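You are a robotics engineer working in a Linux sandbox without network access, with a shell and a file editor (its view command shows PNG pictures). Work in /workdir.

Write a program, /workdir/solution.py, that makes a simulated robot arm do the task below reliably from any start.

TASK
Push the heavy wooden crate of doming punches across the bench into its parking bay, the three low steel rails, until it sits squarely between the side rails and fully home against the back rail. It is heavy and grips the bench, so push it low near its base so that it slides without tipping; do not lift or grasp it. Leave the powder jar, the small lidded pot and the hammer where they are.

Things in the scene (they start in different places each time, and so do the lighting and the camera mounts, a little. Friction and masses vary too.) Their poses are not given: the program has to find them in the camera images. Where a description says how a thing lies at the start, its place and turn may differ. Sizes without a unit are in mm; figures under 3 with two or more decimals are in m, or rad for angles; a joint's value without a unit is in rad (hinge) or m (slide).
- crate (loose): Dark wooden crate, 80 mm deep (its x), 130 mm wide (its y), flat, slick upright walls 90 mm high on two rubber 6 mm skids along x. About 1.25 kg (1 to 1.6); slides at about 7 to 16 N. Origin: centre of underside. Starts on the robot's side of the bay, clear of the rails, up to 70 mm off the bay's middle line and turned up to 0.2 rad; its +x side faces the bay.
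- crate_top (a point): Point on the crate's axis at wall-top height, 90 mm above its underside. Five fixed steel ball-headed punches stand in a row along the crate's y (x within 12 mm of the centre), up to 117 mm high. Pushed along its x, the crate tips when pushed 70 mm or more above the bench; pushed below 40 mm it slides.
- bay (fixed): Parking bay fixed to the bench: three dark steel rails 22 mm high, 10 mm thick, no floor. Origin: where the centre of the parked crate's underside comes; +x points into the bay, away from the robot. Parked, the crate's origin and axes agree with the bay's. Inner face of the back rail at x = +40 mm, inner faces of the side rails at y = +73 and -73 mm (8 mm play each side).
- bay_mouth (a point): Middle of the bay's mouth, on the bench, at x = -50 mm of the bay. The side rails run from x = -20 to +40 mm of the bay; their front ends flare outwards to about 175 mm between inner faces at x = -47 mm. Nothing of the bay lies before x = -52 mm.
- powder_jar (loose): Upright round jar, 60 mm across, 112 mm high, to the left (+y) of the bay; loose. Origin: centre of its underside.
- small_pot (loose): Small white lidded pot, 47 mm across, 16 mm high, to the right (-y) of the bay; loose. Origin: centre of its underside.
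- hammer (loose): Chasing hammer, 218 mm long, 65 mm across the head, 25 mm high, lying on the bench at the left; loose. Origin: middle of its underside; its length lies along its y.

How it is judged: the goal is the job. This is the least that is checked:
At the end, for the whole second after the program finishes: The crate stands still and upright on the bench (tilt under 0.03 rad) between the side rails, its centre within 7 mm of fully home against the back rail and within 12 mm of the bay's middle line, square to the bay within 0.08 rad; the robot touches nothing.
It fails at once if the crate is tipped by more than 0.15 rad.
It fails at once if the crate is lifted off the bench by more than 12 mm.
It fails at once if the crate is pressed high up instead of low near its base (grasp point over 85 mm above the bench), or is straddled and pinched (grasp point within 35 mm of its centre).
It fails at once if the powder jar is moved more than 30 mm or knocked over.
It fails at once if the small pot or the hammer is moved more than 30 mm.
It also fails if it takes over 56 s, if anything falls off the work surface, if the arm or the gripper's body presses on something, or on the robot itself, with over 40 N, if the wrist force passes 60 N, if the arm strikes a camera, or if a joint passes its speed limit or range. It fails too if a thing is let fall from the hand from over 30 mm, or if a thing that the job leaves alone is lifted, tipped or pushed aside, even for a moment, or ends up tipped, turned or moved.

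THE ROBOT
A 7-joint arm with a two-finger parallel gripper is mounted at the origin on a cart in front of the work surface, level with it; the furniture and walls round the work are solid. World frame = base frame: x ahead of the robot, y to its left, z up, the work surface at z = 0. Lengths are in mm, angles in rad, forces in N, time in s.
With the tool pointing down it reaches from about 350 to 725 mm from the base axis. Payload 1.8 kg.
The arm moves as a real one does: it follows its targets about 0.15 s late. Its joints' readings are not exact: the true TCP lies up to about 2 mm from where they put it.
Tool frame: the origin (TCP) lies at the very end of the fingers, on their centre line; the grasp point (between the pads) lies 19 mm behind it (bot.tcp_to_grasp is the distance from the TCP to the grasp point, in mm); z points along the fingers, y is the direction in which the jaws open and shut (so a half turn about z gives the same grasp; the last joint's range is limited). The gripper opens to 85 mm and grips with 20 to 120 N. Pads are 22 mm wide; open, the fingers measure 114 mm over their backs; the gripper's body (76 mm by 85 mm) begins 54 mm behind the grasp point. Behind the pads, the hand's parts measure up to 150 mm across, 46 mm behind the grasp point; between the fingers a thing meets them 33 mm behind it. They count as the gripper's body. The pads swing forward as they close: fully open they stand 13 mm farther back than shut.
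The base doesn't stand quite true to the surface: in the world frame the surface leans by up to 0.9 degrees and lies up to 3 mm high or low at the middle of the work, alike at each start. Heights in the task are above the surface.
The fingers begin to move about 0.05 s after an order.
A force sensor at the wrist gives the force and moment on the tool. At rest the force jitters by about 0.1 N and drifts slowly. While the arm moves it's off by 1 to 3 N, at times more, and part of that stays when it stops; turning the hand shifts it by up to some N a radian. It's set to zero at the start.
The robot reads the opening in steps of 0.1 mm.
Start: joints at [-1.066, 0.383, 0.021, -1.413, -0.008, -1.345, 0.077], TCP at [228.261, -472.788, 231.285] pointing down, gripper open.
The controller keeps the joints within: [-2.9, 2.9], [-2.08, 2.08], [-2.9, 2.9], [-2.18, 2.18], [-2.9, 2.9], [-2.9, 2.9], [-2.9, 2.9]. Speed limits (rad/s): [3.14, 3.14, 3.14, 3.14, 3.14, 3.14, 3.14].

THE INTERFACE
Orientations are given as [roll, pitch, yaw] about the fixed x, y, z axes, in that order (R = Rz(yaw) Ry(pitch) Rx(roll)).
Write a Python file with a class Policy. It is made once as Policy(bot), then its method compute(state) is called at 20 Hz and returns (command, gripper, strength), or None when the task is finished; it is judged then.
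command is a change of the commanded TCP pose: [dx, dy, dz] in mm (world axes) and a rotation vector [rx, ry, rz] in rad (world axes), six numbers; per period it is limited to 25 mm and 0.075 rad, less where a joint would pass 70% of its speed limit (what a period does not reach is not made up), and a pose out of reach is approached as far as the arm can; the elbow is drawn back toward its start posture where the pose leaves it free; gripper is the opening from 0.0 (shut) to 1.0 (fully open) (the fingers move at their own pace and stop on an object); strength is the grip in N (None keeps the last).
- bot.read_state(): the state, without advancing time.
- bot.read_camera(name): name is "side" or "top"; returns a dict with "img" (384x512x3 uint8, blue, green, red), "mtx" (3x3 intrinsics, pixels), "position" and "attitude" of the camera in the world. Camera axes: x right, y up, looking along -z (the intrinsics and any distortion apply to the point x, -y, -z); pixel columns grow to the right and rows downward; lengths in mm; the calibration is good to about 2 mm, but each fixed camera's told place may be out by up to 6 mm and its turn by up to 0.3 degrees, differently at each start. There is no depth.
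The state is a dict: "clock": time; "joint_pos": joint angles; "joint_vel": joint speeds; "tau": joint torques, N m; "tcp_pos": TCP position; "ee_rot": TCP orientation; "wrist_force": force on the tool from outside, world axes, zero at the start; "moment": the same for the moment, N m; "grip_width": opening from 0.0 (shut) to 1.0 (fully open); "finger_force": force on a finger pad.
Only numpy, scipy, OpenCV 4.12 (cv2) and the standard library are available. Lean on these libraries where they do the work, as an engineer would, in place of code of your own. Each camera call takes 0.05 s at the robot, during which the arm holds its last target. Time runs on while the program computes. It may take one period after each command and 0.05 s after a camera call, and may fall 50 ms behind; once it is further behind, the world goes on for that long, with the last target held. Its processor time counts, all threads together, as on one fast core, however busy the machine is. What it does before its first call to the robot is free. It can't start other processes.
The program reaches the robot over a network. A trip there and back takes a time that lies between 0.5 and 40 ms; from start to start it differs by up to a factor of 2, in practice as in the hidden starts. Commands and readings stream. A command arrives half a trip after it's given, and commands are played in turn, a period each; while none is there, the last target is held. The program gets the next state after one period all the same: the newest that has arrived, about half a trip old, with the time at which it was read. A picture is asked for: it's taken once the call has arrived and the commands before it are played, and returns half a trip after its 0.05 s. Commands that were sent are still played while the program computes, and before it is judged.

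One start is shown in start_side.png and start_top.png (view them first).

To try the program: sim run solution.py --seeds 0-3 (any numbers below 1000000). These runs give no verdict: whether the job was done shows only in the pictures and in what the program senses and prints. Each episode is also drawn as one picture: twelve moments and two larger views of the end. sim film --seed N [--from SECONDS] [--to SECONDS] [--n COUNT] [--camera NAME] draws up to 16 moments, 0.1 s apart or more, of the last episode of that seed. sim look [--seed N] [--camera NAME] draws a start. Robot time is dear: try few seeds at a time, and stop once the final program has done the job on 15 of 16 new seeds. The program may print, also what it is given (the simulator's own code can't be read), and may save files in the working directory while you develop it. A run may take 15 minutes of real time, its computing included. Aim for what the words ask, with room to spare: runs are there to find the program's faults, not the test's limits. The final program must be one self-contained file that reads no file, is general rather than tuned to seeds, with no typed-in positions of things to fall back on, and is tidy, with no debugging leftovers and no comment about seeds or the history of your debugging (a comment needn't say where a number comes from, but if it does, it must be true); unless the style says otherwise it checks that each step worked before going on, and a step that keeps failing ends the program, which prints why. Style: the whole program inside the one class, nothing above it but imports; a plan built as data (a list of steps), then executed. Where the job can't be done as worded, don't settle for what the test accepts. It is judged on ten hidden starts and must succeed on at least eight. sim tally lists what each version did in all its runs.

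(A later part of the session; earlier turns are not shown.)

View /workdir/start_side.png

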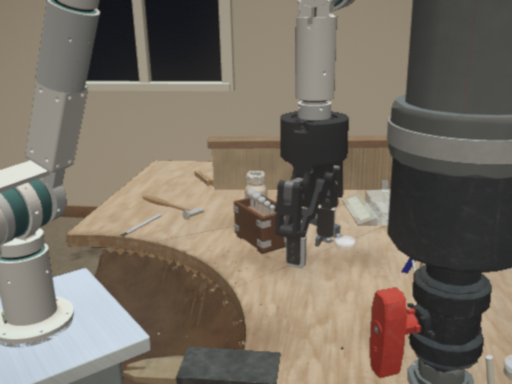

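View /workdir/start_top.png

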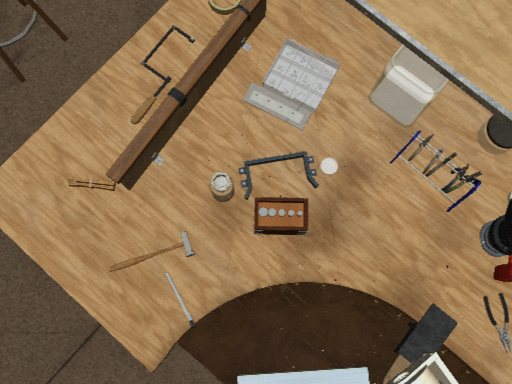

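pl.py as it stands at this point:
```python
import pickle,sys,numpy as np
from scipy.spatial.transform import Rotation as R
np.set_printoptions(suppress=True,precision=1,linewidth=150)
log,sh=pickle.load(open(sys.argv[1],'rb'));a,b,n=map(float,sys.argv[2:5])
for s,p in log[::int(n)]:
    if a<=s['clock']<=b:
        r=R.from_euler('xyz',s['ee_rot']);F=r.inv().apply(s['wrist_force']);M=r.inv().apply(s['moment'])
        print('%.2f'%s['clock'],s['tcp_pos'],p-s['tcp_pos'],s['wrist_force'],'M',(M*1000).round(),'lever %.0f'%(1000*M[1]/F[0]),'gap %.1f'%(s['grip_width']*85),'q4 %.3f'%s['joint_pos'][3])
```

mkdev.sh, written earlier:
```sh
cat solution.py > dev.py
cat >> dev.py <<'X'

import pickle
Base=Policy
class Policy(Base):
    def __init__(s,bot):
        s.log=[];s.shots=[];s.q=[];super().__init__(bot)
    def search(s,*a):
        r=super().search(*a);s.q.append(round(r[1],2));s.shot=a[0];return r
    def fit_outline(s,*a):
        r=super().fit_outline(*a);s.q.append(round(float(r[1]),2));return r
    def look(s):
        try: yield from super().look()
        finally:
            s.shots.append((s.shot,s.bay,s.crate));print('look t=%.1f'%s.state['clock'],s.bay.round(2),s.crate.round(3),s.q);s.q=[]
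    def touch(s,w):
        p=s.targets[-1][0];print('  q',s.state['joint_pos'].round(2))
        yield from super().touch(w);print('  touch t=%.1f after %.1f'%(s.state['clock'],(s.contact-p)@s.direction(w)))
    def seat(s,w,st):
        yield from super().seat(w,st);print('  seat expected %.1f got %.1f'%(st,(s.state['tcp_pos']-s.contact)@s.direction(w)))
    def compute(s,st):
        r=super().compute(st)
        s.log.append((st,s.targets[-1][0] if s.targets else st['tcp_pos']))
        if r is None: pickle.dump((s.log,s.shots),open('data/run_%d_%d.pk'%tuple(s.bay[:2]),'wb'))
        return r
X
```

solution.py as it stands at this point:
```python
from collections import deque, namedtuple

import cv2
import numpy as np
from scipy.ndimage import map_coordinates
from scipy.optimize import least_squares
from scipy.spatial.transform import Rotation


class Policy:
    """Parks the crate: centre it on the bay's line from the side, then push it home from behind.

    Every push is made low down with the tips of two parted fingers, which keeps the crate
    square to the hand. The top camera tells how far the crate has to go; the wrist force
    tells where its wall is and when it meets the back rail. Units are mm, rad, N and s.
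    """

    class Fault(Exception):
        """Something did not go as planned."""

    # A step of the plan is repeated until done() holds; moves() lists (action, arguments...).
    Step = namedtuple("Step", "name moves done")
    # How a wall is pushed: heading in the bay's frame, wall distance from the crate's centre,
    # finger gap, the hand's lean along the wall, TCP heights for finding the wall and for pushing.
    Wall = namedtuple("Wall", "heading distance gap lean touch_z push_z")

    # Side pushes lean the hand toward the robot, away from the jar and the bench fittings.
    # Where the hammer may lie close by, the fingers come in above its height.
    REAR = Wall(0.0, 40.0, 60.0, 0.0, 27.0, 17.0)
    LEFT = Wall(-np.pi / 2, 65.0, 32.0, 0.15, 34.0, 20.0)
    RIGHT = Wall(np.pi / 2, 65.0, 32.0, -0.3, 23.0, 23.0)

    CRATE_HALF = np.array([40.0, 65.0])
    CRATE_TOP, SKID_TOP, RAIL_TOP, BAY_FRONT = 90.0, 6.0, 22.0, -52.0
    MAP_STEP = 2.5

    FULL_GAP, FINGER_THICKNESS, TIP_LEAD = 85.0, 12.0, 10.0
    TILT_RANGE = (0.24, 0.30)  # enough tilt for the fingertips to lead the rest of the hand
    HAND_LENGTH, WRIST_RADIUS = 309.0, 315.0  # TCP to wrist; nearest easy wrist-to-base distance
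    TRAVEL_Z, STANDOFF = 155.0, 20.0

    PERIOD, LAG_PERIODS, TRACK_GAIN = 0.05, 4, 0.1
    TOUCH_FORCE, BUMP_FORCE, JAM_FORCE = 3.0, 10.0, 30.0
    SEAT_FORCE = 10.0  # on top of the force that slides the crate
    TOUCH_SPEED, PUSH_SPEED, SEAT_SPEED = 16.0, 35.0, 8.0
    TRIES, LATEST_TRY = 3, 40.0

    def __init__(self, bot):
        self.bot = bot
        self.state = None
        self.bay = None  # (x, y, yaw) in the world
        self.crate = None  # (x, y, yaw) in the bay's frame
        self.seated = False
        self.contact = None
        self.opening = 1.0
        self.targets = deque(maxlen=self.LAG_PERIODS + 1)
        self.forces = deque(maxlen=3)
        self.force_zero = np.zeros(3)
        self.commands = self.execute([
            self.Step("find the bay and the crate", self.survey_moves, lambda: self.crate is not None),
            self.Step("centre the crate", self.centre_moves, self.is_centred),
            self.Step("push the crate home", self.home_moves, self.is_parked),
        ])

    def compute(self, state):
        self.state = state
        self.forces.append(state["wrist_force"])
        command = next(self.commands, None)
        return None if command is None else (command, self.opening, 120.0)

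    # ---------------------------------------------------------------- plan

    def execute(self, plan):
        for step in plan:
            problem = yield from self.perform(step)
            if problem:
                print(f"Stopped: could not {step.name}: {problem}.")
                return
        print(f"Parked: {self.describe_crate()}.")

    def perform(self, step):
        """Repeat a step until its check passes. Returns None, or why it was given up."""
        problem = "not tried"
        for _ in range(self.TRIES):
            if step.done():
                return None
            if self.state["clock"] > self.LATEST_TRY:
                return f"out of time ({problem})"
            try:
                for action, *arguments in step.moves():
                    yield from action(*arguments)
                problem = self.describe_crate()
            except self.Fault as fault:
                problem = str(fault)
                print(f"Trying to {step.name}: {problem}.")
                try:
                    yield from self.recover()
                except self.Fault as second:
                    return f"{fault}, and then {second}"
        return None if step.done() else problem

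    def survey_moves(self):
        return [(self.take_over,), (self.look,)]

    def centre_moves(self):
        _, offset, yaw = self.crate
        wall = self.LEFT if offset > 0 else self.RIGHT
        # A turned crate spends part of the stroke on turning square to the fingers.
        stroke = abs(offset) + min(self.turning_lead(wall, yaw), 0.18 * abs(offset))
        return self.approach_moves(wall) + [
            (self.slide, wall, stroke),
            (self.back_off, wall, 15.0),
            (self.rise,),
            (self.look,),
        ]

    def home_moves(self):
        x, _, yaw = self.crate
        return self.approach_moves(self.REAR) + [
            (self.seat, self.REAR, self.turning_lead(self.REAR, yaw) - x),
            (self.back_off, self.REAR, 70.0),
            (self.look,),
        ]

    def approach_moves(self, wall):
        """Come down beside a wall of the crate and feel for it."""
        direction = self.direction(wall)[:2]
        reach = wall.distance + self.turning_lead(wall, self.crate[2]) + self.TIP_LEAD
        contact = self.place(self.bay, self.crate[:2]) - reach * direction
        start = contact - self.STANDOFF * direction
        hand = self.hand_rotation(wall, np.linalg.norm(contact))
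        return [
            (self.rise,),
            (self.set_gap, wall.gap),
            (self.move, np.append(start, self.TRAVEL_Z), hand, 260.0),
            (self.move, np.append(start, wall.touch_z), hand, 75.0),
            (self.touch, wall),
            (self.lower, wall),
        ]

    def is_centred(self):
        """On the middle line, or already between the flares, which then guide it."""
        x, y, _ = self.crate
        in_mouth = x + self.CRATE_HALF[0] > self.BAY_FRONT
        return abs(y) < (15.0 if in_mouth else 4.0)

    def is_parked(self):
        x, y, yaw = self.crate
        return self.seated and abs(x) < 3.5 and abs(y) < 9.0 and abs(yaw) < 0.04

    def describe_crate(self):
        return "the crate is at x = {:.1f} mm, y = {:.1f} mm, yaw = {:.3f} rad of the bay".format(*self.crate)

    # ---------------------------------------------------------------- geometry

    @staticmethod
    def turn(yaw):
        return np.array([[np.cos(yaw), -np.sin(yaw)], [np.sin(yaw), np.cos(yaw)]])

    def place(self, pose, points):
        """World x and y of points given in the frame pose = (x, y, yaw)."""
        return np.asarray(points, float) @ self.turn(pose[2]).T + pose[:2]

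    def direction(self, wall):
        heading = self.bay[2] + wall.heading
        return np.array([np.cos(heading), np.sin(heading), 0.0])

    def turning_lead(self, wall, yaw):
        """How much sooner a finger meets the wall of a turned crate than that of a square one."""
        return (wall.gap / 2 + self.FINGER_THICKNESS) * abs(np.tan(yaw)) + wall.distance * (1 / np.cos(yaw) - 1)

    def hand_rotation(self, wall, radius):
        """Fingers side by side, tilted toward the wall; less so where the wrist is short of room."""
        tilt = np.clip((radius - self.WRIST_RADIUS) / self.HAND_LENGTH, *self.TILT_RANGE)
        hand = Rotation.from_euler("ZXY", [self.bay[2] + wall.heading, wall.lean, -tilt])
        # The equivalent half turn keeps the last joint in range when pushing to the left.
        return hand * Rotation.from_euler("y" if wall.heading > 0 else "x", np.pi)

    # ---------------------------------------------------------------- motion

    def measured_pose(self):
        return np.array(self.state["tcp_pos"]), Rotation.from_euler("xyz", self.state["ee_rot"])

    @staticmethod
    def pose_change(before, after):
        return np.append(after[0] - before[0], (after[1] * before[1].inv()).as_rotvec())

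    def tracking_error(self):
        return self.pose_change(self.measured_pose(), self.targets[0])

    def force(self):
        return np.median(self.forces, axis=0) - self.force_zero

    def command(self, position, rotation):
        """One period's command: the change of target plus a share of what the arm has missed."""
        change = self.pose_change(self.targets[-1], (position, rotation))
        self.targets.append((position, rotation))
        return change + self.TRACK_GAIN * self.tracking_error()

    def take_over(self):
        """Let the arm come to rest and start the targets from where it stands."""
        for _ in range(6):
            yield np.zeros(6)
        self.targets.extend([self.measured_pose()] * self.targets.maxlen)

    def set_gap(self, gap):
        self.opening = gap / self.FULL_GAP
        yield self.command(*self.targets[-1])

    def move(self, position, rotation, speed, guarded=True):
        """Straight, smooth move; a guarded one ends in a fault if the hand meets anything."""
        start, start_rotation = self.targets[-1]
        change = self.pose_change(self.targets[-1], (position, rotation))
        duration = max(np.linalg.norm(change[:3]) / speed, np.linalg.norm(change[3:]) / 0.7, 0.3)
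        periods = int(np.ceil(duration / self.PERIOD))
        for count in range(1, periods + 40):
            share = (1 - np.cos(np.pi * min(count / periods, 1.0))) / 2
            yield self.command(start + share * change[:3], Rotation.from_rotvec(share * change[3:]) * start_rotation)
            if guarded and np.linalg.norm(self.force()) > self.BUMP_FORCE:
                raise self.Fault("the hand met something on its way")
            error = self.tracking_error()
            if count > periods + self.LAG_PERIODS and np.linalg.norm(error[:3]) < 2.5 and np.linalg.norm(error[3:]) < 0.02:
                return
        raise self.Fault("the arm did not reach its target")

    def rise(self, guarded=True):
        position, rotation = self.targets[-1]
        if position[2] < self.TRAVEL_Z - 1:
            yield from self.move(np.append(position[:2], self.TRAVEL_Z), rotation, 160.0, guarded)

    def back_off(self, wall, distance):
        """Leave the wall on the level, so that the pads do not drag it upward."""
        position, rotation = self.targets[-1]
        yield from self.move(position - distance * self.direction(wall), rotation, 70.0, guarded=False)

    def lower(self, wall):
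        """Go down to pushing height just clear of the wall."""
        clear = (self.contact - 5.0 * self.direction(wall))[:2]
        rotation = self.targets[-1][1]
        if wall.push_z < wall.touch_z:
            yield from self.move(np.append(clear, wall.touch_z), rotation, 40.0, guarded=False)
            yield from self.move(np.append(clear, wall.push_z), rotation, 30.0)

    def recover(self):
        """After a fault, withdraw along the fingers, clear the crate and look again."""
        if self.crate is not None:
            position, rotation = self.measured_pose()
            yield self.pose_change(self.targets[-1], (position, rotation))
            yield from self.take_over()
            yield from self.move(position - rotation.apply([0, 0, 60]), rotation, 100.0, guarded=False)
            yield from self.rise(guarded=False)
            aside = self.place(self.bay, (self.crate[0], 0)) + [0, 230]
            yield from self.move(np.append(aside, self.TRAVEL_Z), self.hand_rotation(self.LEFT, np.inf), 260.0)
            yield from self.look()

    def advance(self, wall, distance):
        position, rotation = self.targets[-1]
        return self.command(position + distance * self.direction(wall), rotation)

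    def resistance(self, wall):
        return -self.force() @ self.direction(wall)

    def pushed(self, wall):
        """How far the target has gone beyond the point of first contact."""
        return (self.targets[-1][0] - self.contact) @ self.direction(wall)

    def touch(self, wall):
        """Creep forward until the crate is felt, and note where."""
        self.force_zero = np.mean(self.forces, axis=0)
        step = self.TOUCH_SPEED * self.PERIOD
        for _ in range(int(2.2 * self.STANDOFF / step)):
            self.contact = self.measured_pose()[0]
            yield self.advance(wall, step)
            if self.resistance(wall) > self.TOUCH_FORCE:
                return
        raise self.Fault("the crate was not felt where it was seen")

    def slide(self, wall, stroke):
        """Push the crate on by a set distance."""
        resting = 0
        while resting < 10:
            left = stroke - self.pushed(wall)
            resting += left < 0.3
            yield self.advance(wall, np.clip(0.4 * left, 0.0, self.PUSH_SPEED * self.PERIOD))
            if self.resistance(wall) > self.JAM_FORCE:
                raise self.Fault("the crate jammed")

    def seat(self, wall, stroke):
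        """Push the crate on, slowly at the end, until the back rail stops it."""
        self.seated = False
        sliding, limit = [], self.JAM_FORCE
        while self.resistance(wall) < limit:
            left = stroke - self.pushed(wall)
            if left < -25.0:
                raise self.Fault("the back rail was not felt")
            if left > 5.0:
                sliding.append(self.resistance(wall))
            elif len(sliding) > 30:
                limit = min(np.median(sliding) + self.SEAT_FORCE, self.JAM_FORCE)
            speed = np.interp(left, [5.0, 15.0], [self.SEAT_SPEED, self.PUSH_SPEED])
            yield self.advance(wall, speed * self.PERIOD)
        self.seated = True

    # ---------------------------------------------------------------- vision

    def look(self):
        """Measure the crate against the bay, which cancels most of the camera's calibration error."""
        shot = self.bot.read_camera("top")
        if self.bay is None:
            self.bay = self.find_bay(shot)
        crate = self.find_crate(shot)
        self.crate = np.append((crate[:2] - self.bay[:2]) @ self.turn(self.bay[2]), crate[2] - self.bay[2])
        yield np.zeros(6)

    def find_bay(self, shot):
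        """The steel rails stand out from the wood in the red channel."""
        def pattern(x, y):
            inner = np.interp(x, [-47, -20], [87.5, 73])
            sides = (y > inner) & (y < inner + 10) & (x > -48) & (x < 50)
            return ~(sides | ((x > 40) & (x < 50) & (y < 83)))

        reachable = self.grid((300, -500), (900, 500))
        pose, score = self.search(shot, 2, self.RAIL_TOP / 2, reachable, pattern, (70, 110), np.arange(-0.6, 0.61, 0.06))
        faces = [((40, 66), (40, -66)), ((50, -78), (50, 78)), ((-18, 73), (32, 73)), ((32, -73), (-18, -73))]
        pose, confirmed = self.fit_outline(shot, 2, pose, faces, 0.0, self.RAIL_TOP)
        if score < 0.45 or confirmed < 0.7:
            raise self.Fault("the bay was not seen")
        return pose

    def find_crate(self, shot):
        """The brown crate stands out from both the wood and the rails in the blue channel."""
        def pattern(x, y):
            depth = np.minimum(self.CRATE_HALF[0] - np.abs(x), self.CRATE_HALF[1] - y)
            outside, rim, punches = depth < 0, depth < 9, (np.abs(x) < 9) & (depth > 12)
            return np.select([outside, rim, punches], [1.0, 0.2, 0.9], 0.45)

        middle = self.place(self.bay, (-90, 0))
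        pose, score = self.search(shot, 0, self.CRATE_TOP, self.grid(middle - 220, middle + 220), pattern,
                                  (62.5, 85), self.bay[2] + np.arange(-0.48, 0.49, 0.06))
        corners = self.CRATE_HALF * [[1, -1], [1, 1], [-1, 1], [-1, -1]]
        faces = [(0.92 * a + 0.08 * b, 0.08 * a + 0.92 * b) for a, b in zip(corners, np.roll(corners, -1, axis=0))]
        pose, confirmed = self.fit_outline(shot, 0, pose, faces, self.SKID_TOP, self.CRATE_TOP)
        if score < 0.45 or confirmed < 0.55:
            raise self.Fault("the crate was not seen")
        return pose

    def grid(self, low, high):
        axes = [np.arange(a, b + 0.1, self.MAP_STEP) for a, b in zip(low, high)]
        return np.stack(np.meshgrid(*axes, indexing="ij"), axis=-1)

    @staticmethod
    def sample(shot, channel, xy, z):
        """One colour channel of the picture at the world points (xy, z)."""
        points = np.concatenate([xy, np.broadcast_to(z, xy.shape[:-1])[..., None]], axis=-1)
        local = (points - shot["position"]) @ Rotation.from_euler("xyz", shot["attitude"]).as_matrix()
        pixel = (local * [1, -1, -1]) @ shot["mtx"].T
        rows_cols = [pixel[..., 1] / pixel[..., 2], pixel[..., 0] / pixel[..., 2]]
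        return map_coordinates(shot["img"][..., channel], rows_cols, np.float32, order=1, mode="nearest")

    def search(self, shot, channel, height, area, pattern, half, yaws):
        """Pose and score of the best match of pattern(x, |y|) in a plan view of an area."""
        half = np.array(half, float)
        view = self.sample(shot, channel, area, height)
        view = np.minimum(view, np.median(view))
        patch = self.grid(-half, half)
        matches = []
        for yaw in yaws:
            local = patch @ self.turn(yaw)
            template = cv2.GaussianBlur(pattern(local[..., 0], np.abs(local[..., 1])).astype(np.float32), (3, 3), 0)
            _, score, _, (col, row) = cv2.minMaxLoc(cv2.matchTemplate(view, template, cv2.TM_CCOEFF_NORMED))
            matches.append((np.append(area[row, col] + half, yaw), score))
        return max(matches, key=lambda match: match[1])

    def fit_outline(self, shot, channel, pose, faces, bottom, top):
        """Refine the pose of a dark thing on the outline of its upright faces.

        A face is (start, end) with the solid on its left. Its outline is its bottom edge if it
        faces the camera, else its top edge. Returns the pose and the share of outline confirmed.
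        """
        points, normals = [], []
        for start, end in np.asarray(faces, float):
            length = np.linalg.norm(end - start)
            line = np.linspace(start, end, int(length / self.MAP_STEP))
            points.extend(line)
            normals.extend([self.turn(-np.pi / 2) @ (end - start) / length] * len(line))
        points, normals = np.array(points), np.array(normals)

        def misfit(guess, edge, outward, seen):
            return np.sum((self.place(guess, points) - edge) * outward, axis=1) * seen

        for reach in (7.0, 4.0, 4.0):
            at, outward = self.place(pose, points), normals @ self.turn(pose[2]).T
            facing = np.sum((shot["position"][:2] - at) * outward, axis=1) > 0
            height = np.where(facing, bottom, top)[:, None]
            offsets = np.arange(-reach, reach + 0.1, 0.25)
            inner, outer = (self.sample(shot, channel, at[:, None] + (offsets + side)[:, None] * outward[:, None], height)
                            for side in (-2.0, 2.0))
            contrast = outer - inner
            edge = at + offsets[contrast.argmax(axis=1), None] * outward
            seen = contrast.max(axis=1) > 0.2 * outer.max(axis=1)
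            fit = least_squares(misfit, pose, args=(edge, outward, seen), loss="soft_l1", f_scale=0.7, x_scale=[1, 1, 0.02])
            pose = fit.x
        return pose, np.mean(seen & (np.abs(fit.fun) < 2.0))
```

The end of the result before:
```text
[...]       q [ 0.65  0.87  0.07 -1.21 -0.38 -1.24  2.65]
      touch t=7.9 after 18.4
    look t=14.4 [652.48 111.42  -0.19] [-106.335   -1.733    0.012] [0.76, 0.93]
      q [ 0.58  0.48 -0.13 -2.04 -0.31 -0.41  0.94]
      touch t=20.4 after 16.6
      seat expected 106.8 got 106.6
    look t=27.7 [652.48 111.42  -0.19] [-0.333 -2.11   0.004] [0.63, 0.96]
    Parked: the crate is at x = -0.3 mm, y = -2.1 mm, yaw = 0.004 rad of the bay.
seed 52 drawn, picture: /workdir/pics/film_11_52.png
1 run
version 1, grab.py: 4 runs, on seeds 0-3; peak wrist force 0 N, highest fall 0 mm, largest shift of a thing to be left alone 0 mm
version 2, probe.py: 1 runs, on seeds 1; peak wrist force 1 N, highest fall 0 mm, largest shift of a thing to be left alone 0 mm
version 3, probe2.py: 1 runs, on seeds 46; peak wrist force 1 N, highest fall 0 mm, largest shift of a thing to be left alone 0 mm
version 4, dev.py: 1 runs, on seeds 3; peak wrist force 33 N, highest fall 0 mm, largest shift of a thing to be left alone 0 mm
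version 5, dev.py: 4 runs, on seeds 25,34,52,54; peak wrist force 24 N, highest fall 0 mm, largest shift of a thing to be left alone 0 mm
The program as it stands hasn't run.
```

```bash
cd /workdir; ls data; python3 pl.py data/run_575_-132.pk 5.7 9 2;  python3 pl.py data/run_575_-132.pk 15 25.5 4; python3 pl.py data/run_550_114.pk 7.4 12 3
```

View /workdir/pics/film_11_52.png

```text
g000.pkl
g001.pkl
g002.pkl
g003.pkl
looks.pk
probe.pkl
probe2.pkl
run_550_114.pk
run_572_-60.pk
run_575_-132.pk
run_630_47.pk
run_652_111.pk
5.72 [ 431.3 -245.    23.2] [ 0.   3.2 -0.2] [-0.1 -0.2  0.3] M [-187.  179.    5.] lever 3249 gap 32.0 q4 -1.840
5.82 [ 431.3 -243.9   23.2] [ 0.1  3.7 -0.2] [-0.3 -0.6  0.3] M [-129.  255.  -38.] lever 567 gap 32.0 q4 -1.843
5.92 [ 430.3 -244.1   23.1] [ 1.2  5.4 -0.1] [-0.2 -0.7  0.3] M [-114.  342.   -8.] lever 557 gap 32.0 q4 -1.846
6.02 [ 430.1 -243.9   23. ] [ 1.5  6.8 -0. ] [ 0.3 -2.6  0.4] M [-52. 725. -47.] lever 298 gap 32.0 q4 -1.848
6.12 [ 429.7 -243.3   23. ] [1.9 8.8 0. ] [-0.5 -4.4  0.7] M [-110. 1035.  -87.] lever 257 gap 32.0 q4 -1.851
6.22 [ 429.1 -241.3   22.8] [ 2.7 10.3  0.2] [-1.  -5.5  2.4] M [-284. 1090. -101.] lever 238 gap 32.0 q4 -1.855
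6.32 [ 428.8 -238.8   22.8] [ 3.2 11.3  0.2] [-2.  -6.2  2.7] M [-375. 1140. -111.] lever 222 gap 32.0 q4 -1.860
6.42 [ 428.9 -234.9   22.7] [ 3.2 10.9  0.3] [-1.9 -6.1  2.1] M [-455. 1099. -122.] lever 213 gap 32.0 q4 -1.867
6.52 [ 429.5 -230.2   22.6] [2.8 9.7 0.4] [-2.3 -6.2  2.1] M [-485. 1055. -117.] lever 202 gap 32.0 q4 -1.874
6.62 [ 430.2 -225.8   22.5] [2.2 8.8 0.5] [-2.3 -6.3  1.4] M [-502. 1045. -107.] lever 190 gap 32.0 q4 -1.881
6.72 [ 430.9 -221.5   22.5] [1.7 7.9 0.5] [-2.4 -5.7  1.8] M [-506. 1054. -108.] lever 216 gap 32.0 q4 -1.888
6.82 [ 431.8 -217.1   22.5] [1.  7.1 0.5] [-2.  -5.2  0.2] M [-469. 1089.  -42.] lever 225 gap 32.0 q4 -1.894
6.92 [ 432.7 -212.4   22.5] [0.2 5.9 0.5] [-1.7 -4.7 -1.1] M [-446. 1084.   -9.] lever 228 gap 32.0 q4 -1.901
7.02 [ 433.8 -207.4   22.6] [-0.7  4.3  0.4] [-1.4 -5.  -1.7] M [-461. 1095.  -24.] lever 210 gap 32.0 q4 -1.907
7.12 [ 435.4 -202.1   23.1] [-2.2  1.6 -0.1] [-1.  -3.8 -2. ] M [-415. 1029.  -13.] lever 247 gap 32.0 q4 -1.913
7.22 [ 436.1 -198.6   23.4] [-2.8 -0.9 -0.4] [-0.  -4.1 -1.6] M [-396. 1065.   10.] lever 241 gap 32.0 q4 -1.919
7.32 [ 436.3 -196.6   23.6] [-3.  -2.6 -0.6] [-0.4 -3.6 -1.6] M [-387. 1069.   15.] lever 272 gap 32.0 q4 -1.922
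7.42 [ 436.4 -195.6   23.7] [-3.1 -3.5 -0.7] [-1.  -4.  -1.8] M [-376. 1085.    0.] lever 249 gap 32.0 q4 -1.924
7.52 [ 436.4 -195.4   23.8] [-3.1 -3.7 -0.8] [-0.5 -3.5 -1.9] M [-294. 1017.   32.] lever 264 gap 32.0 q4 -1.925
7.62 [ 436.4 -195.4   24. ] [-3.1 -3.6 -1. ] [-0.1 -3.  -1.5] M [-186.  866.   51.] lever 264 gap 32.0 q4 -1.925
7.72 [ 436.2 -195.5   24.1] [-2.9 -3.5 -1.1] [ 0.7 -1.9 -0.6] M [-68. 638.  46.] lever 311 gap 32.0 q4 -1.925
7.82 [ 435.5 -195.7   23.9] [-2.2 -3.3 -0.9] [ 0.2 -0.2  0.5] M [-117.  298.   20.] lever 3409 gap 32.0 q4 -1.925
7.92 [ 434.1 -196.3   23.4] [-1.  -6.5 -0.4] [-0.3  0.1  0.1] M [-186.  178.    7.] lever -1776 gap 32.0 q4 -1.926
8.02 [ 432.8 -197.8   23.1] [ -0.1 -12.5  -0.1] [0.3 0.3 0.2] M [-161.  196.    6.] lever -680 gap 32.0 q4 -1.926
8.12 [ 432.8 -200.2   23.5] [ -0.2 -13.8  -0.5] [0.2 0.5 0.1] M [-191.  169.   -1.] lever -327 gap 32.0 q4 -1.920
8.22 [ 434.1 -205.7   23.7] [-1.6 -8.3 -0.7] [ 0.1 -0.2  0.5] M [-165.  201.    8.] lever 32279 gap 32.0 q4 -1.908
8.32 [ 432.8 -212.1   23.2] [-0.2 -1.9 -0.2] [0.8 0.8 0.8] M [-165.  198.    7.] lever -206 gap 32.0 q4 -1.901
8.42 [ 429.7 -218.4   22.5] [2.9 4.4 0.5] [-0.1  0.3  0. ] M [-180.  191.    9.] lever -571 gap 32.0 q4 -1.897
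8.52 [ 428.8 -220.6   22.1] [3.8 6.6 0.9] [-0.3  0.2 -0.2] M [-182.  196.    6.] lever -1449 gap 32.0 q4 -1.896
8.62 [ 431.  -217.7   22.4] [1.6 3.7 0.6] [-0.7  0.2  0. ] M [-180.  165.    2.] lever -675 gap 32.0 q4 -1.895
8.72 [ 433.  -215.1   22.7] [-0.4  1.1  4.7] [-0.1  0.5  0.4] M [-170.  150.   -1.] lever -230 gap 32.0 q4 -1.895
8.82 [ 432.8 -214.2   22.9] [-0.3  0.2 17.3] [-0.1  0.3  0. ] M [-173.  181.    2.] lever -684 gap 32.0 q4 -1.894
8.92 [ 432.2 -213.5   27.9] [ 0.4 -0.5 31.7] [ 0.6  0.4 -0.1] M [-220.  189.    2.] lever -547 gap 32.0 q4 -1.891
15.18 [ 375.2 -122.2   26.7] [2.2 2.5 0.3] [-0.   0.1  0.3] M [  -3. -183.   -4.] lever -2733 gap 60.1 q4 -2.175
15.38 [ 375.  -121.    26.5] [2.4 1.3 0.5] [-0.1  0.3  0.2] M [   0. -179.   15.] lever 2072 gap 60.1 q4 -2.175
15.58 [ 374.9 -120.4   26.3] [2.5 0.7 0.7] [-0.2  0.1  0.1] M [   3. -194.   -0.] lever 1133 gap 60.1 q4 -2.175
15.78 [ 377.4 -120.6   27.1] [ 3.2  0.8 -0.1] [-0.3  0.   0.3] M [  -1. -186.    6.] lever 1112 gap 60.1 q4 -2.170
15.98 [ 381.1 -120.3   27.3] [ 2.6  0.3 -0.3] [-0.3 -0.2 -0.4] M [   0. -174.    1.] lever 405 gap 60.1 q4 -2.162
16.18 [ 384.5 -119.9   27.2] [ 2.5 -0.3 -0.2] [-0.1  0.2 -0.1] M [   1. -194.   15.] lever 2280 gap 60.1 q4 -2.154
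16.38 [ 387.5 -119.9   27.1] [ 2.7 -0.4 -0.1] [-0.6  0.4 -0.1] M [   1. -175.    3.] lever 268 gap 60.1 q4 -2.147
16.58 [ 390.5 -120.1   27. ] [ 2.9 -0.4 -0. ] [ 0.   0.2 -0.3] M [  -0. -175.    6.] lever 1753 gap 60.1 q4 -2.139
16.78 [ 393.5 -120.3   27. ] [ 3.  -0.3 -0. ] [-0.5  0.3  0.2] M [ -10. -180.   14.] lever 428 gap 60.1 q4 -2.131
16.98 [ 396.7 -120.5   27. ] [ 3.1 -0.2 -0. ] [-0.1  0.3 -0. ] M [   1. -176.   14.] lever 1306 gap 60.1 q4 -2.123
17.18 [ 399.8 -120.7   27. ] [ 3.2 -0.2 -0. ] [-0.1  0.3  0.3] M [  -0. -185.   15.] lever 2811 gap 60.1 q4 -2.115
17.38 [ 403.  -120.9   27. ] [ 3.2 -0.1 -0. ] [-0.4  0.4  0.2] M [   2. -234.   14.] lever 727 gap 60.1 q4 -2.107
17.58 [ 403.1 -121.6   26.2] [4.7 0.4 0.8] [-5.1  1.3  2.6] M [  50. -902.  141.] lever 217 gap 60.1 q4 -2.102
17.78 [ 404.8 -122.1   26.2] [-5.9  0.9  0.8] [-4.8 -1.2 -1.2] M [ -268. -1049.   178.] lever 216 gap 60.1 q4 -2.099
17.98 [ 405.6 -119.7   28. ] [-7.5 -1.5 -1. ] [-0.1  0.3  0. ] M [ -21. -203.    5.] lever 2222 gap 60.1 q4 -2.108
18.18 [ 401.3 -118.9   27.5] [-3.2 -2.3 -0.5] [0.  0.1 0.2] M [   5. -194.    0.] lever -1842 gap 60.1 q4 -2.116
18.38 [ 398.2 -120.9   27.1] [-0.1 -0.3 -4. ] [-0.1 -0.2  0.4] M [   9. -169.   -3.] lever -25645 gap 60.1 q4 -2.120
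18.58 [ 397.  -123.3   24.3] [ 1.1  2.1 -7.3] [-0.8  0.2  0.1] M [   2. -187.    4.] lever 253 gap 60.1 q4 -2.124
18.78 [ 396.9 -122.2   18.3] [ 1.2  0.9 -1.3] [ 0.1 -0.1 -0.2] M [   8. -183.   10.] lever -7994 gap 60.1 q4 -2.128
18.98 [ 397.1 -121.3   16.4] [ 6.3 -0.1  0.6] [0.1 0.2 0. ] M [   3. -179.    7.] lever -2391 gap 60.1 q4 -2.128
19.18 [ 401.1 -121.8   15.5] [ 9.2 -0.   1.5] [0.1 0.2 0.5] M [  -5. -180.    8.] lever -760 gap 60.1 q4 -2.118
19.38 [ 405.8 -122.5   15.2] [11.6  0.5  1.8] [-7.7  0.7  3.6] M [ -109. -1223.   153.] lever 192 gap 60.1 q4 -2.100
19.58 [ 413.9 -122.4   15.3] [10.5  0.   1.7] [-5.1  0.  -1.1] M [  -88. -1028.    16.] lever 197 gap 60.1 q4 -2.082
19.78 [ 425.1 -121.9   16.9] [ 6.2 -0.8  0.1] [-4.5  0.6 -2.4] M [  -48. -1021.    -0.] lever 205 gap 60.1 q4 -2.060
19.98 [ 434.3 -121.5   17.7] [ 4.1 -1.6 -0.7] [-4.   0.2 -2.5] M [  -56. -1060.    20.] lever 234 gap 60.1 q4 -2.040
20.18 [ 441.  -121.9   17.9] [ 4.3 -1.5 -0.9] [-5.   0.6 -1.6] M [   57. -1082.   -11.] lever 204 gap 60.1 q4 -2.022
20.38 [ 446.9 -123.    17.9] [ 5.4 -0.7 -0.9] [-5.8  1.5  0.1] M [  205. -1105.   -41.] lever 199 gap 60.1 q4 -2.004
20.58 [ 453.  -124.3   18.1] [ 6.3  0.3 -1.1] [-4.9  1.2 -0.8] M [  183. -1105.   -33.] lever 222 gap 60.1 q4 -1.988
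20.78 [ 459.4 -125.    18. ] [ 6.9  0.7 -1. ] [-5.8  0.7  0.8] M [  148. -1121.    -4.] lever 209 gap 60.1 q4 -1.971
20.98 [ 466.1 -125.6   17.9] [ 7.2  1.  -0.9] [-7.1  0.8  3. ] M [   87. -1146.    -4.] lever 195 gap 60.1 q4 -1.955
21.18 [ 473.  -126.    17.8] [ 7.3  1.1 -0.8] [-7.7  0.2  3.5] M [   23. -1163.    -6.] lever 184 gap 60.1 q4 -1.939
21.38 [ 480.  -126.1   17.5] [ 7.3  0.8 -0.5] [-6.4  0.4  3.4] M [  -49. -1162.     3.] lever 225 gap 60.1 q4 -1.923
21.58 [ 486.8 -125.8   17.2] [ 7.5  0.2 -0.2] [-7.2  0.1  3.7] M [  -77. -1158.     8.] lever 200 gap 60.1 q4 -1.908
21.78 [ 493.8 -125.4   17. ] [ 7.5 -0.5  0. ] [-7.5 -0.3  4. ] M [  -56. -1158.    13.] lever 193 gap 60.1 q4 -1.893
21.98 [ 501.  -125.4   16.9] [ 7.3 -0.8  0.1] [-7.   0.9  4.1] M [  -51. -1164.     3.] lever 209 gap 60.1 q4 -1.879
22.18 [ 508.1 -125.7   16.9] [ 7.1 -0.9  0.1] [-7.2  0.1  3.8] M [  -15. -1167.     6.] lever 202 gap 60.1 q4 -1.865
22.38 [ 515.2 -126.    16.9] [ 6.4 -0.8  0.1] [-7.3  0.4  3.8] M [   -6. -1153.     5.] lever 198 gap 60.1 q4 -1.850
22.58 [ 521.3 -126.3   16.9] [ 3.9 -0.7  0.1] [-7.2  0.6  4. ] M [    7. -1148.    11.] lever 199 gap 60.1 q4 -1.838
22.78 [ 524.8 -126.6   16.1] [ 2.5 -0.5  0.9] [-7.   0.3  4.1] M [   18. -1145.     6.] lever 210 gap 60.1 q4 -1.832
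22.98 [ 526.2 -126.8   14.3] [ 2.6 -0.4  2.7] [-7.1  0.5  3.2] M [   18. -1180.    -9.] lever 202 gap 60.1 q4 -1.831
23.18 [ 527.9 -126.9   14.3] [ 2.6 -0.4  2.7] [-5.9 -0.   1. ] M [  -37. -1134.    -1.] lever 213 gap 60.1 q4 -1.831
23.38 [ 529.8 -126.7   14.6] [ 2.2 -0.6  2.4] [-4.8 -0.6 -2.5] M [ -115. -1106.    44.] lever 211 gap 60.1 q4 -1.831
23.58 [ 532.  -126.1   16.6] [ 1.6 -1.3  0.4] [-7.   0.1 -3.2] M [  -11. -1579.   151.] lever 207 gap 60.1 q4 -1.831
23.78 [ 532.2 -125.9   16.4] [ 3.  -1.5  0.6] [-10.    1.8  -1.7] M [  131. -1987.   169.] lever 196 gap 60.1 q4 -1.831
23.98 [ 532.4 -125.9   16.4] [ 4.4 -1.6  0.6] [-14.1   3.1   1.9] M [  305. -2496.   185.] lever 191 gap 60.1 q4 -1.831
24.18 [ 532.8 -125.7   16.2] [ 4.8 -1.9  0.8] [-19.    4.7   6.5] M [  420. -3070.   240.] lever 186 gap 60.1 q4 -1.832
24.38 [ 533.3 -125.4   16.3] [-5.5 -1.7  0.7] [-22.8   5.4   5. ] M [  350. -3799.   349.] lever 184 gap 60.1 q4 -1.833
24.58 [ 533.  -125.9   18.3] [-24.5  -0.3  -1.3] [-6.1  1.8 -3.3] M [  255. -1527.   232.] lever 222 gap 60.1 q4 -1.856
24.78 [ 520.3 -129.    23.1] [-33.1   3.7  -6.1] [-0.1  0.5 -0.3] M [   4. -226.    9.] lever 1345 gap 60.1 q4 -1.905
24.98 [ 495.5 -127.9   21.2] [-23.6   3.3  -4.2] [-0.2  0.1  0.2] M [   7. -183.    2.] lever 1684 gap 60.1 q4 -1.969
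25.18 [ 473.6 -126.3   17.5] [-5.5  1.9 -0.5] [ 0.2 -0.1 -0.5] M [   7. -204.   -0.] lever -3716 gap 60.1 q4 -2.019
25.38 [ 466.2 -125.2   16. ] [1.9 0.8 1. ] [-0.6 -0.1  0.3] M [   4. -180.   -1.] lever 382 gap 60.1 q4 -2.035
7.52 [416.2 229.1  34.3] [ 1.8 -5.7 -0.3] [-0.2  0.7  0.8] M [ -80. -263.    4.] lever 538 gap 32.0 q4 -1.872
7.67 [416.  228.7  33.9] [ 1.9 -6.2  0.1] [-1.5  4.9  2. ] M [-183. -920.  -78.] lever 224 gap 32.0 q4 -1.874
7.82 [417.4 225.9  34.3] [-0.8  3.2 -0.3] [ 0.   3.5 -1.6] M [ -59. -955.  -88.] lever 249 gap 32.0 q4 -1.875
7.97 [416.9 224.6  34.9] [-1.3  9.1 -0.9] [ 0.7  3.4 -1. ] M [  26. -754.  -74.] lever 211 gap 32.0 q4 -1.873
8.12 [416.6 225.3  34.7] [-1.   8.4 -0.7] [ 0.5 -0.1  0.1] M [ -88. -204.    1.] lever -1138 gap 32.0 q4 -1.865
8.27 [417.3 227.5  34. ] [-1.7  6.3 -0. ] [-0.  -0.1 -0.3] M [ -89. -219.    6.] lever -3549 gap 32.0 q4 -1.858
8.42 [416.8 230.3  33.7] [-1.2  3.4  0.3] [-0.5  0.4  0.2] M [ -98. -213.    3.] lever 592 gap 32.0 q4 -1.854
8.57 [416.  233.7  33.6] [-0.3  0.1 -2.5] [-0.3  0.1 -0.3] M [ -92. -217.   -4.] lever 1177 gap 32.0 q4 -1.852
8.72 [415.8 235.5  31.9] [-0.1 -1.8 -7.1] [-0.1  0.5 -0.3] M [-106. -197.   15.] lever 345 gap 32.0 q4 -1.852
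8.87 [416.7 236.9  27.6] [-1.1 -3.1 -7.3] [ 0.2 -0.  -0. ] M [-104. -196.    9.] lever 39335 gap 32.0 q4 -1.852
9.02 [416.4 236.3  22.6] [-0.8 -2.6 -2.6] [ 0.2 -0.2 -0.1] M [ -94. -209.    7.] lever -1327 gap 32.0 q4 -1.855
9.17 [415.6 234.7  20.3] [ 0.1 -1.  -0.3] [-0.3  0.3 -0.1] M [-101. -198.   -4.] lever 558 gap 32.0 q4 -1.858
9.32 [415.1 233.7  19.6] [ 0.8 -5.2  0.4] [-0.1  0.7  0. ] M [ -83. -214.   -6.] lever 331 gap 32.0 q4 -1.860
9.47 [414.9 229.8  18.7] [ 1.4 -6.6  1.3] [ 0.8 -0.1 -0.2] M [ -87. -203.   -3.] lever -8604 gap 32.0 q4 -1.866
9.62 [414.4 225.1  17.6] [ 2.2 -7.1  2.4] [-0.3  0.1  0.4] M [-105. -210.    4.] lever 8546 gap 32.0 q4 -1.874
9.77 [413.9 223.9  18.7] [  3.  -11.1   1.3] [0.3 1.8 0.1] M [ -81. -390.  -17.] lever 228 gap 32.0 q4 -1.881
9.92 [414.6 219.9  19.2] [  2.7 -12.4   0.8] [-0.3  4.9 -2.2] M [ -122. -1107.  -111.] lever 207 gap 32.0 q4 -1.888
10.07 [417.  209.4  20.4] [ 0.6 -7.1 -0.4] [ 0.7  4.2 -2. ] M [-112. -958.  -89.] lever 211 gap 32.0 q4 -1.898
10.22 [418.6 201.9  20.9] [-0.7 -4.9 -0.9] [ 0.6  4.4 -2.4] M [ -67. -994.  -84.] lever 202 gap 32.0 q4 -1.906
10.37 [419.4 196.3  20.9] [-1.1 -4.5 -0.9] [ 0.6  4.6 -1.6] M [  -29. -1007.   -86.] lever 208 gap 32.0 q4 -1.914
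10.52 [419.7 191.8  21. ] [-1.1 -5.2 -1. ] [ 0.3  4.7 -0.9] M [    1. -1048.   -75.] lever 222 gap 32.0 q4 -1.922
10.67 [419.7 187.9  20.9] [-0.8 -5.2 -0.9] [0.  5.4 0.9] M [  -30. -1098.   -44.] lever 225 gap 32.0 q4 -1.930
10.82 [419.7 184.1  20.9] [-0.8 -2.4 -0.9] [0.1 5.8 1.3] M [  -32. -1086.   -23.] lever 209 gap 32.0 q4 -1.936
10.97 [419.8 182.7  20.9] [-0.9 -1.2 -0.9] [-0.1  6.5  2.8] M [  -14. -1154.    -7.] lever 215 gap 32.0 q4 -1.938
11.12 [419.9 182.2  20.9] [-1.  -0.7 -0.9] [-0.2  6.8  3.4] M [   -8. -1166.    -5.] lever 210 gap 32.0 q4 -1.939
11.27 [420.  180.9  20.9] [-1.1  0.6 -0.9] [-0.6  6.8  1.9] M [   24. -1143.   -23.] lever 193 gap 32.0 q4 -1.939
11.42 [419.9 179.8  21. ] [-1.2  5.4 -1. ] [0.5 5.5 0. ] M [   85. -1082.   -49.] lever 207 gap 32.0 q4 -1.940
11.57 [419.5 179.6  21. ] [-1.5 15.9 -1. ] [ 1.9  2.9 -0.3] M [ 228. -697.  -14.] lever 245 gap 32.0 q4 -1.940
11.72 [417.3 182.8  19.5] [ 0.7 13.6  0.5] [ 0.1 -0.1 -0.4] M [ -75. -206.  -11.] lever -5686 gap 32.0 q4 -1.929
11.87 [417.4 191.4  18.9] [0.6 5.  1.1] [ 0.8  0.1 -0.6] M [-101. -226.   -5.] lever 841 gap 32.0 q4 -1.918
```

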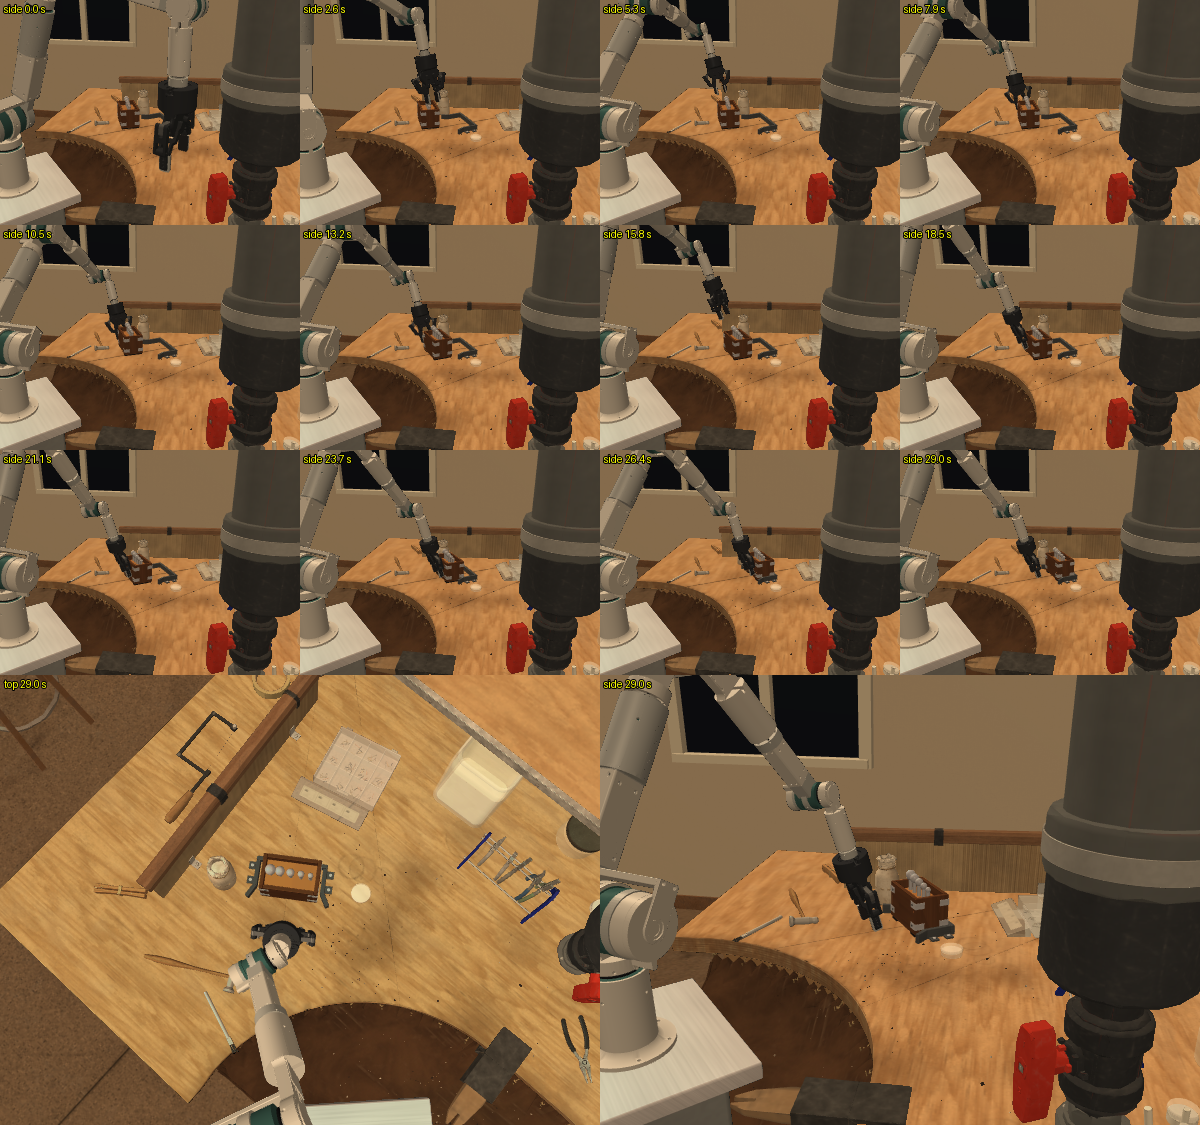

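```bash
cd /workdir; python3 - <<'E'
s=open('solution.py').read()
def rep(a,b):
    global s
    assert s.count(a)==1,a
    s=s.replace(a,b)
rep("0.05, 4, 0.1\n","0.05, 4, 0.06\n")
rep('''    MAP_STEP = 2.5
''','''    SQUARING_DRIFT = 32.0  # sideways shift per rad as a push from behind turns the crate square
    SQUARING_STROKE = 30.0  # a side push this long leaves the crate about square
    MAP_STEP = 2.5
''')
rep('''        _, offset, yaw = self.crate
''','''        _, y, yaw = self.crate
        offset = y - self.SQUARING_DRIFT * yaw * max(0.0, 1 - abs(y) / self.SQUARING_STROKE)
''')
rep('''        direction = self.direction(wall)[:2]
        reach = wall.distance + self.turning_lead(wall, self.crate[2]) + self.TIP_LEAD
        contact = self.place(self.bay, self.crate[:2]) - reach * direction
        start = contact - self.STANDOFF * direction
''','''        yaw = self.crate[2]
        push_frame = np.append(self.place(self.bay, self.crate[:2]), self.bay[2] + wall.heading)
        reach = wall.distance + self.turning_lead(wall, yaw) + self.TIP_LEAD
        across = -wall.distance * np.sin(yaw) / 2  # between the crate's centre and the wall's middle
        contact, start = self.place(push_frame, [(-reach, across), (-reach - self.STANDOFF, across)])
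''')
rep('''        """On the middle line, or already between the flares, which then guide it."""
        x, y, _ = self.crate
''','''        """Set to square up on the middle line, or already between the flares, which then guide it."""
        x, y, yaw = self.crate
''')
rep("return abs(y) < (15.0 if","return abs(y - self.SQUARING_DRIFT * yaw) < (15.0 if")
rep(" * abs(np.tan(yaw)) + wall.distance * (1 / np.cos(yaw) - 1)"," * abs(np.tan(yaw))")
rep('''        """How far the target has gone beyond the point of first contact."""
        return (self.targets[-1][0] - self.contact) @ self.direction(wall)
''','''        """How far the fingers have gone beyond the point of first contact."""
        return (self.state["tcp_pos"] - self.contact) @ self.direction(wall)
''')
a=s.index('    def slide(');b=s.index('    # ---------------------------------------------------------------- vision')
s=s[:a]+'''    def slide(self, wall, stroke):
        """Push the crate on by a set distance, slowing down toward the end."""
        for _ in range(self.PUSH_PERIODS):
            left = stroke - self.pushed(wall)
            if left < 1.0:
                return
            if self.resistance(wall) > self.JAM_FORCE:
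                raise self.Fault("the crate jammed")
            yield self.advance(wall, np.interp(left, [3.0, 25.0], [self.END_SPEED, self.PUSH_SPEED]))
        raise self.Fault("the push did not reach its end")

    def seat(self, wall, stroke):
        """Push the crate on, slowly at the end, until it is stopped."""
        self.seated = False
        sliding, limit = [], self.JAM_FORCE
        for _ in range(self.PUSH_PERIODS):
            left = stroke - self.pushed(wall)
            if self.resistance(wall) > limit:
                self.seated = True
                return
            if left < -12.0:
                break
            if left > 6.0:
                sliding.append(self.resistance(wall))
            elif len(sliding) > 30:
                limit = min(np.median(sliding) + self.SEAT_FORCE, self.JAM_FORCE)
            yield self.advance(wall, np.interp(left, [6.0, 22.0], [self.SEAT_SPEED, self.PUSH_SPEED]))
        raise self.Fault("the back rail was not felt")

'''+s[b:]
rep('''    def advance(self, wall, distance):
        position, rotation = self.targets[-1]
        return self.command(position + distance * self.direction(wall), rotation)
''','''    def advance(self, wall, speed):
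        position, rotation = self.targets[-1]
        return self.command(position + speed * self.PERIOD * self.direction(wall), rotation)
''')
rep('''        step = self.TOUCH_SPEED * self.PERIOD
        for _ in range(int(2.2 * self.STANDOFF / step)):''','''        for _ in range(int(2.4 * self.STANDOFF / (self.TOUCH_SPEED * self.PERIOD))):''')
rep("self.advance(wall, step)","self.advance(wall, self.TOUCH_SPEED)")
rep('''    TOUCH_SPEED, PUSH_SPEED, SEAT_SPEED = 16.0, 35.0, 8.0
    TRIES, LATEST_TRY = 3, 40.0
''','''    TOUCH_SPEED, PUSH_SPEED, END_SPEED, SEAT_SPEED = 16.0, 35.0, 4.0, 8.0
    PUSH_PERIODS, TRIES, LATEST_TRY = 200, 3, 40.0
''')
rep("aside = self.place(self.bay, (self.crate[0], 0)) + [0, 230]","aside = self.place(self.bay, (-130, 230))")
open('solution.py','w').write(s)
E
sh mkdev.sh; sim run dev.py --seeds 18; sim run dev.py --seeds 46;  sim run dev.py --seeds 13; sim run dev.py --seeds 70; sim tally | tail -2
```

```text
seed 18: ran (28.33 s, 0.1 s of it while the program computed)
  peaks (forces smoothed over 0.04 s; joint_speed as a share of its limit): {'wrist_N': 20.68, 'joint_speed': 0.59}
  printed:
    look t=0.5 [572.82 122.76  -0.16] [-110.314    9.907    0.028] [0.73, 1.0, 0.87, 0.96]
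      q [ 0.64  0.67  0.1  -1.62 -0.43 -1.05  2.73]
      touch t=7.9 after 28.6
    look t=13.1 [572.82 122.76  -0.16] [-110.26     0.145    0.004] [0.87, 0.98]
      q [ 0.98  0.46 -0.46 -2.17 -0.02 -0.33  0.77]
      touch t=19.4 after 21.2
      seat expected 110.4 got 111.2
    look t=27.0 [572.82 122.76  -0.16] [ 0.168  1.55  -0.006] [0.72, 0.95]
    Parked: the crate is at x = 0.2 mm, y = 1.5 mm, yaw = -0.006 rad of the bay.
seed 18 drawn, picture: /workdir/pics/film_12_18.png
1 run
seed 46: ran (25.65 s)
  peaks (forces smoothed over 0.04 s; joint_speed as a share of its limit): {'wrist_N': 21.05, 'joint_speed': 0.24}
  printed:
    look t=0.4 [716.99 -63.07   0.05] [-112.145  -56.775    0.108] [0.71, 1.0, 0.67, 0.91]
      q [-0.62  0.79  0.23 -1.37  0.31 -0.92  0.83]
      touch t=6.5 after 23.5
    look t=10.7 [716.99 -63.07   0.05] [-106.353    2.133    0.012] [0.68, 0.93]
      q [-0.13  0.5   0.06 -1.93  0.03 -0.42 -0.16]
      touch t=17.2 after 20.2
      seat expected 106.8 got 106.0
    look t=24.3 [716.99 -63.07   0.05] [-0.262  0.102  0.003] [0.58, 0.93]
    Parked: the crate is at x = -0.3 mm, y = 0.1 mm, yaw = 0.003 rad of the bay.
seed 46 drawn, picture: /workdir/pics/film_13_46.png
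1 run
seed 13: ran (31.39 s, 0.06 s of it while the program computed)
  peaks (forces smoothed over 0.04 s; joint_speed as a share of its limit): {'wrist_N': 21.56, 'joint_speed': 0.5}
  printed:
    look t=0.5 [723.82  35.78  -0.09] [-138.991   63.752   -0.202] [0.82, 1.0, 0.75, 0.95]
      q [ 0.53  0.84  0.02 -1.29 -0.38 -1.11  2.43]
      touch t=8.6 after 29.7
    look t=16.6 [723.82  35.78  -0.09] [-130.111   -4.533   -0.065] [0.74, 0.98]
      q [ 0.27  0.49 -0.06 -1.99 -0.16 -0.38  0.46]
      touch t=22.3 after 13.4
      seat expected 132.8 got 131.0
    look t=30.1 [723.82  35.78  -0.09] [-0.622 -2.536  0.005] [0.59, 0.98]
    Parked: the crate is at x = -0.6 mm, y = -2.5 mm, yaw = 0.005 rad of the bay.
seed 13 drawn, picture: /workdir/pics/film_14_13.png
1 run
seed 70: ran (15.67 s)
  peaks (forces smoothed over 0.04 s; joint_speed as a share of its limit): {'wrist_N': 22.85, 'joint_speed': 0.26}
  printed:
    look t=0.4 [627.16 -47.45   0.19] [-118.569   -5.769   -0.201] [0.73, 1.0, 0.76, 0.89]
      q [-0.19  0.35  0.   -2.16  0.31 -0.36 -0.66]
      touch t=6.7 after 20.8
      seat expected 127.1 got 124.4
    look t=14.4 [627.16 -47.45   0.19] [-0.031 -2.523  0.005] [0.71, 0.89]
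    Parked: the crate is at x = -0.0 mm, y = -2.5 mm, yaw = 0.005 rad of the bay.
seed 70 drawn, picture: /workdir/pics/film_15_70.png
1 run
version 6, dev.py: 4 runs, on seeds 13,18,46,70; peak wrist force 23 N, highest fall 0 mm, largest shift of a thing to be left alone 0 mm
The program as it stands hasn't run.
```

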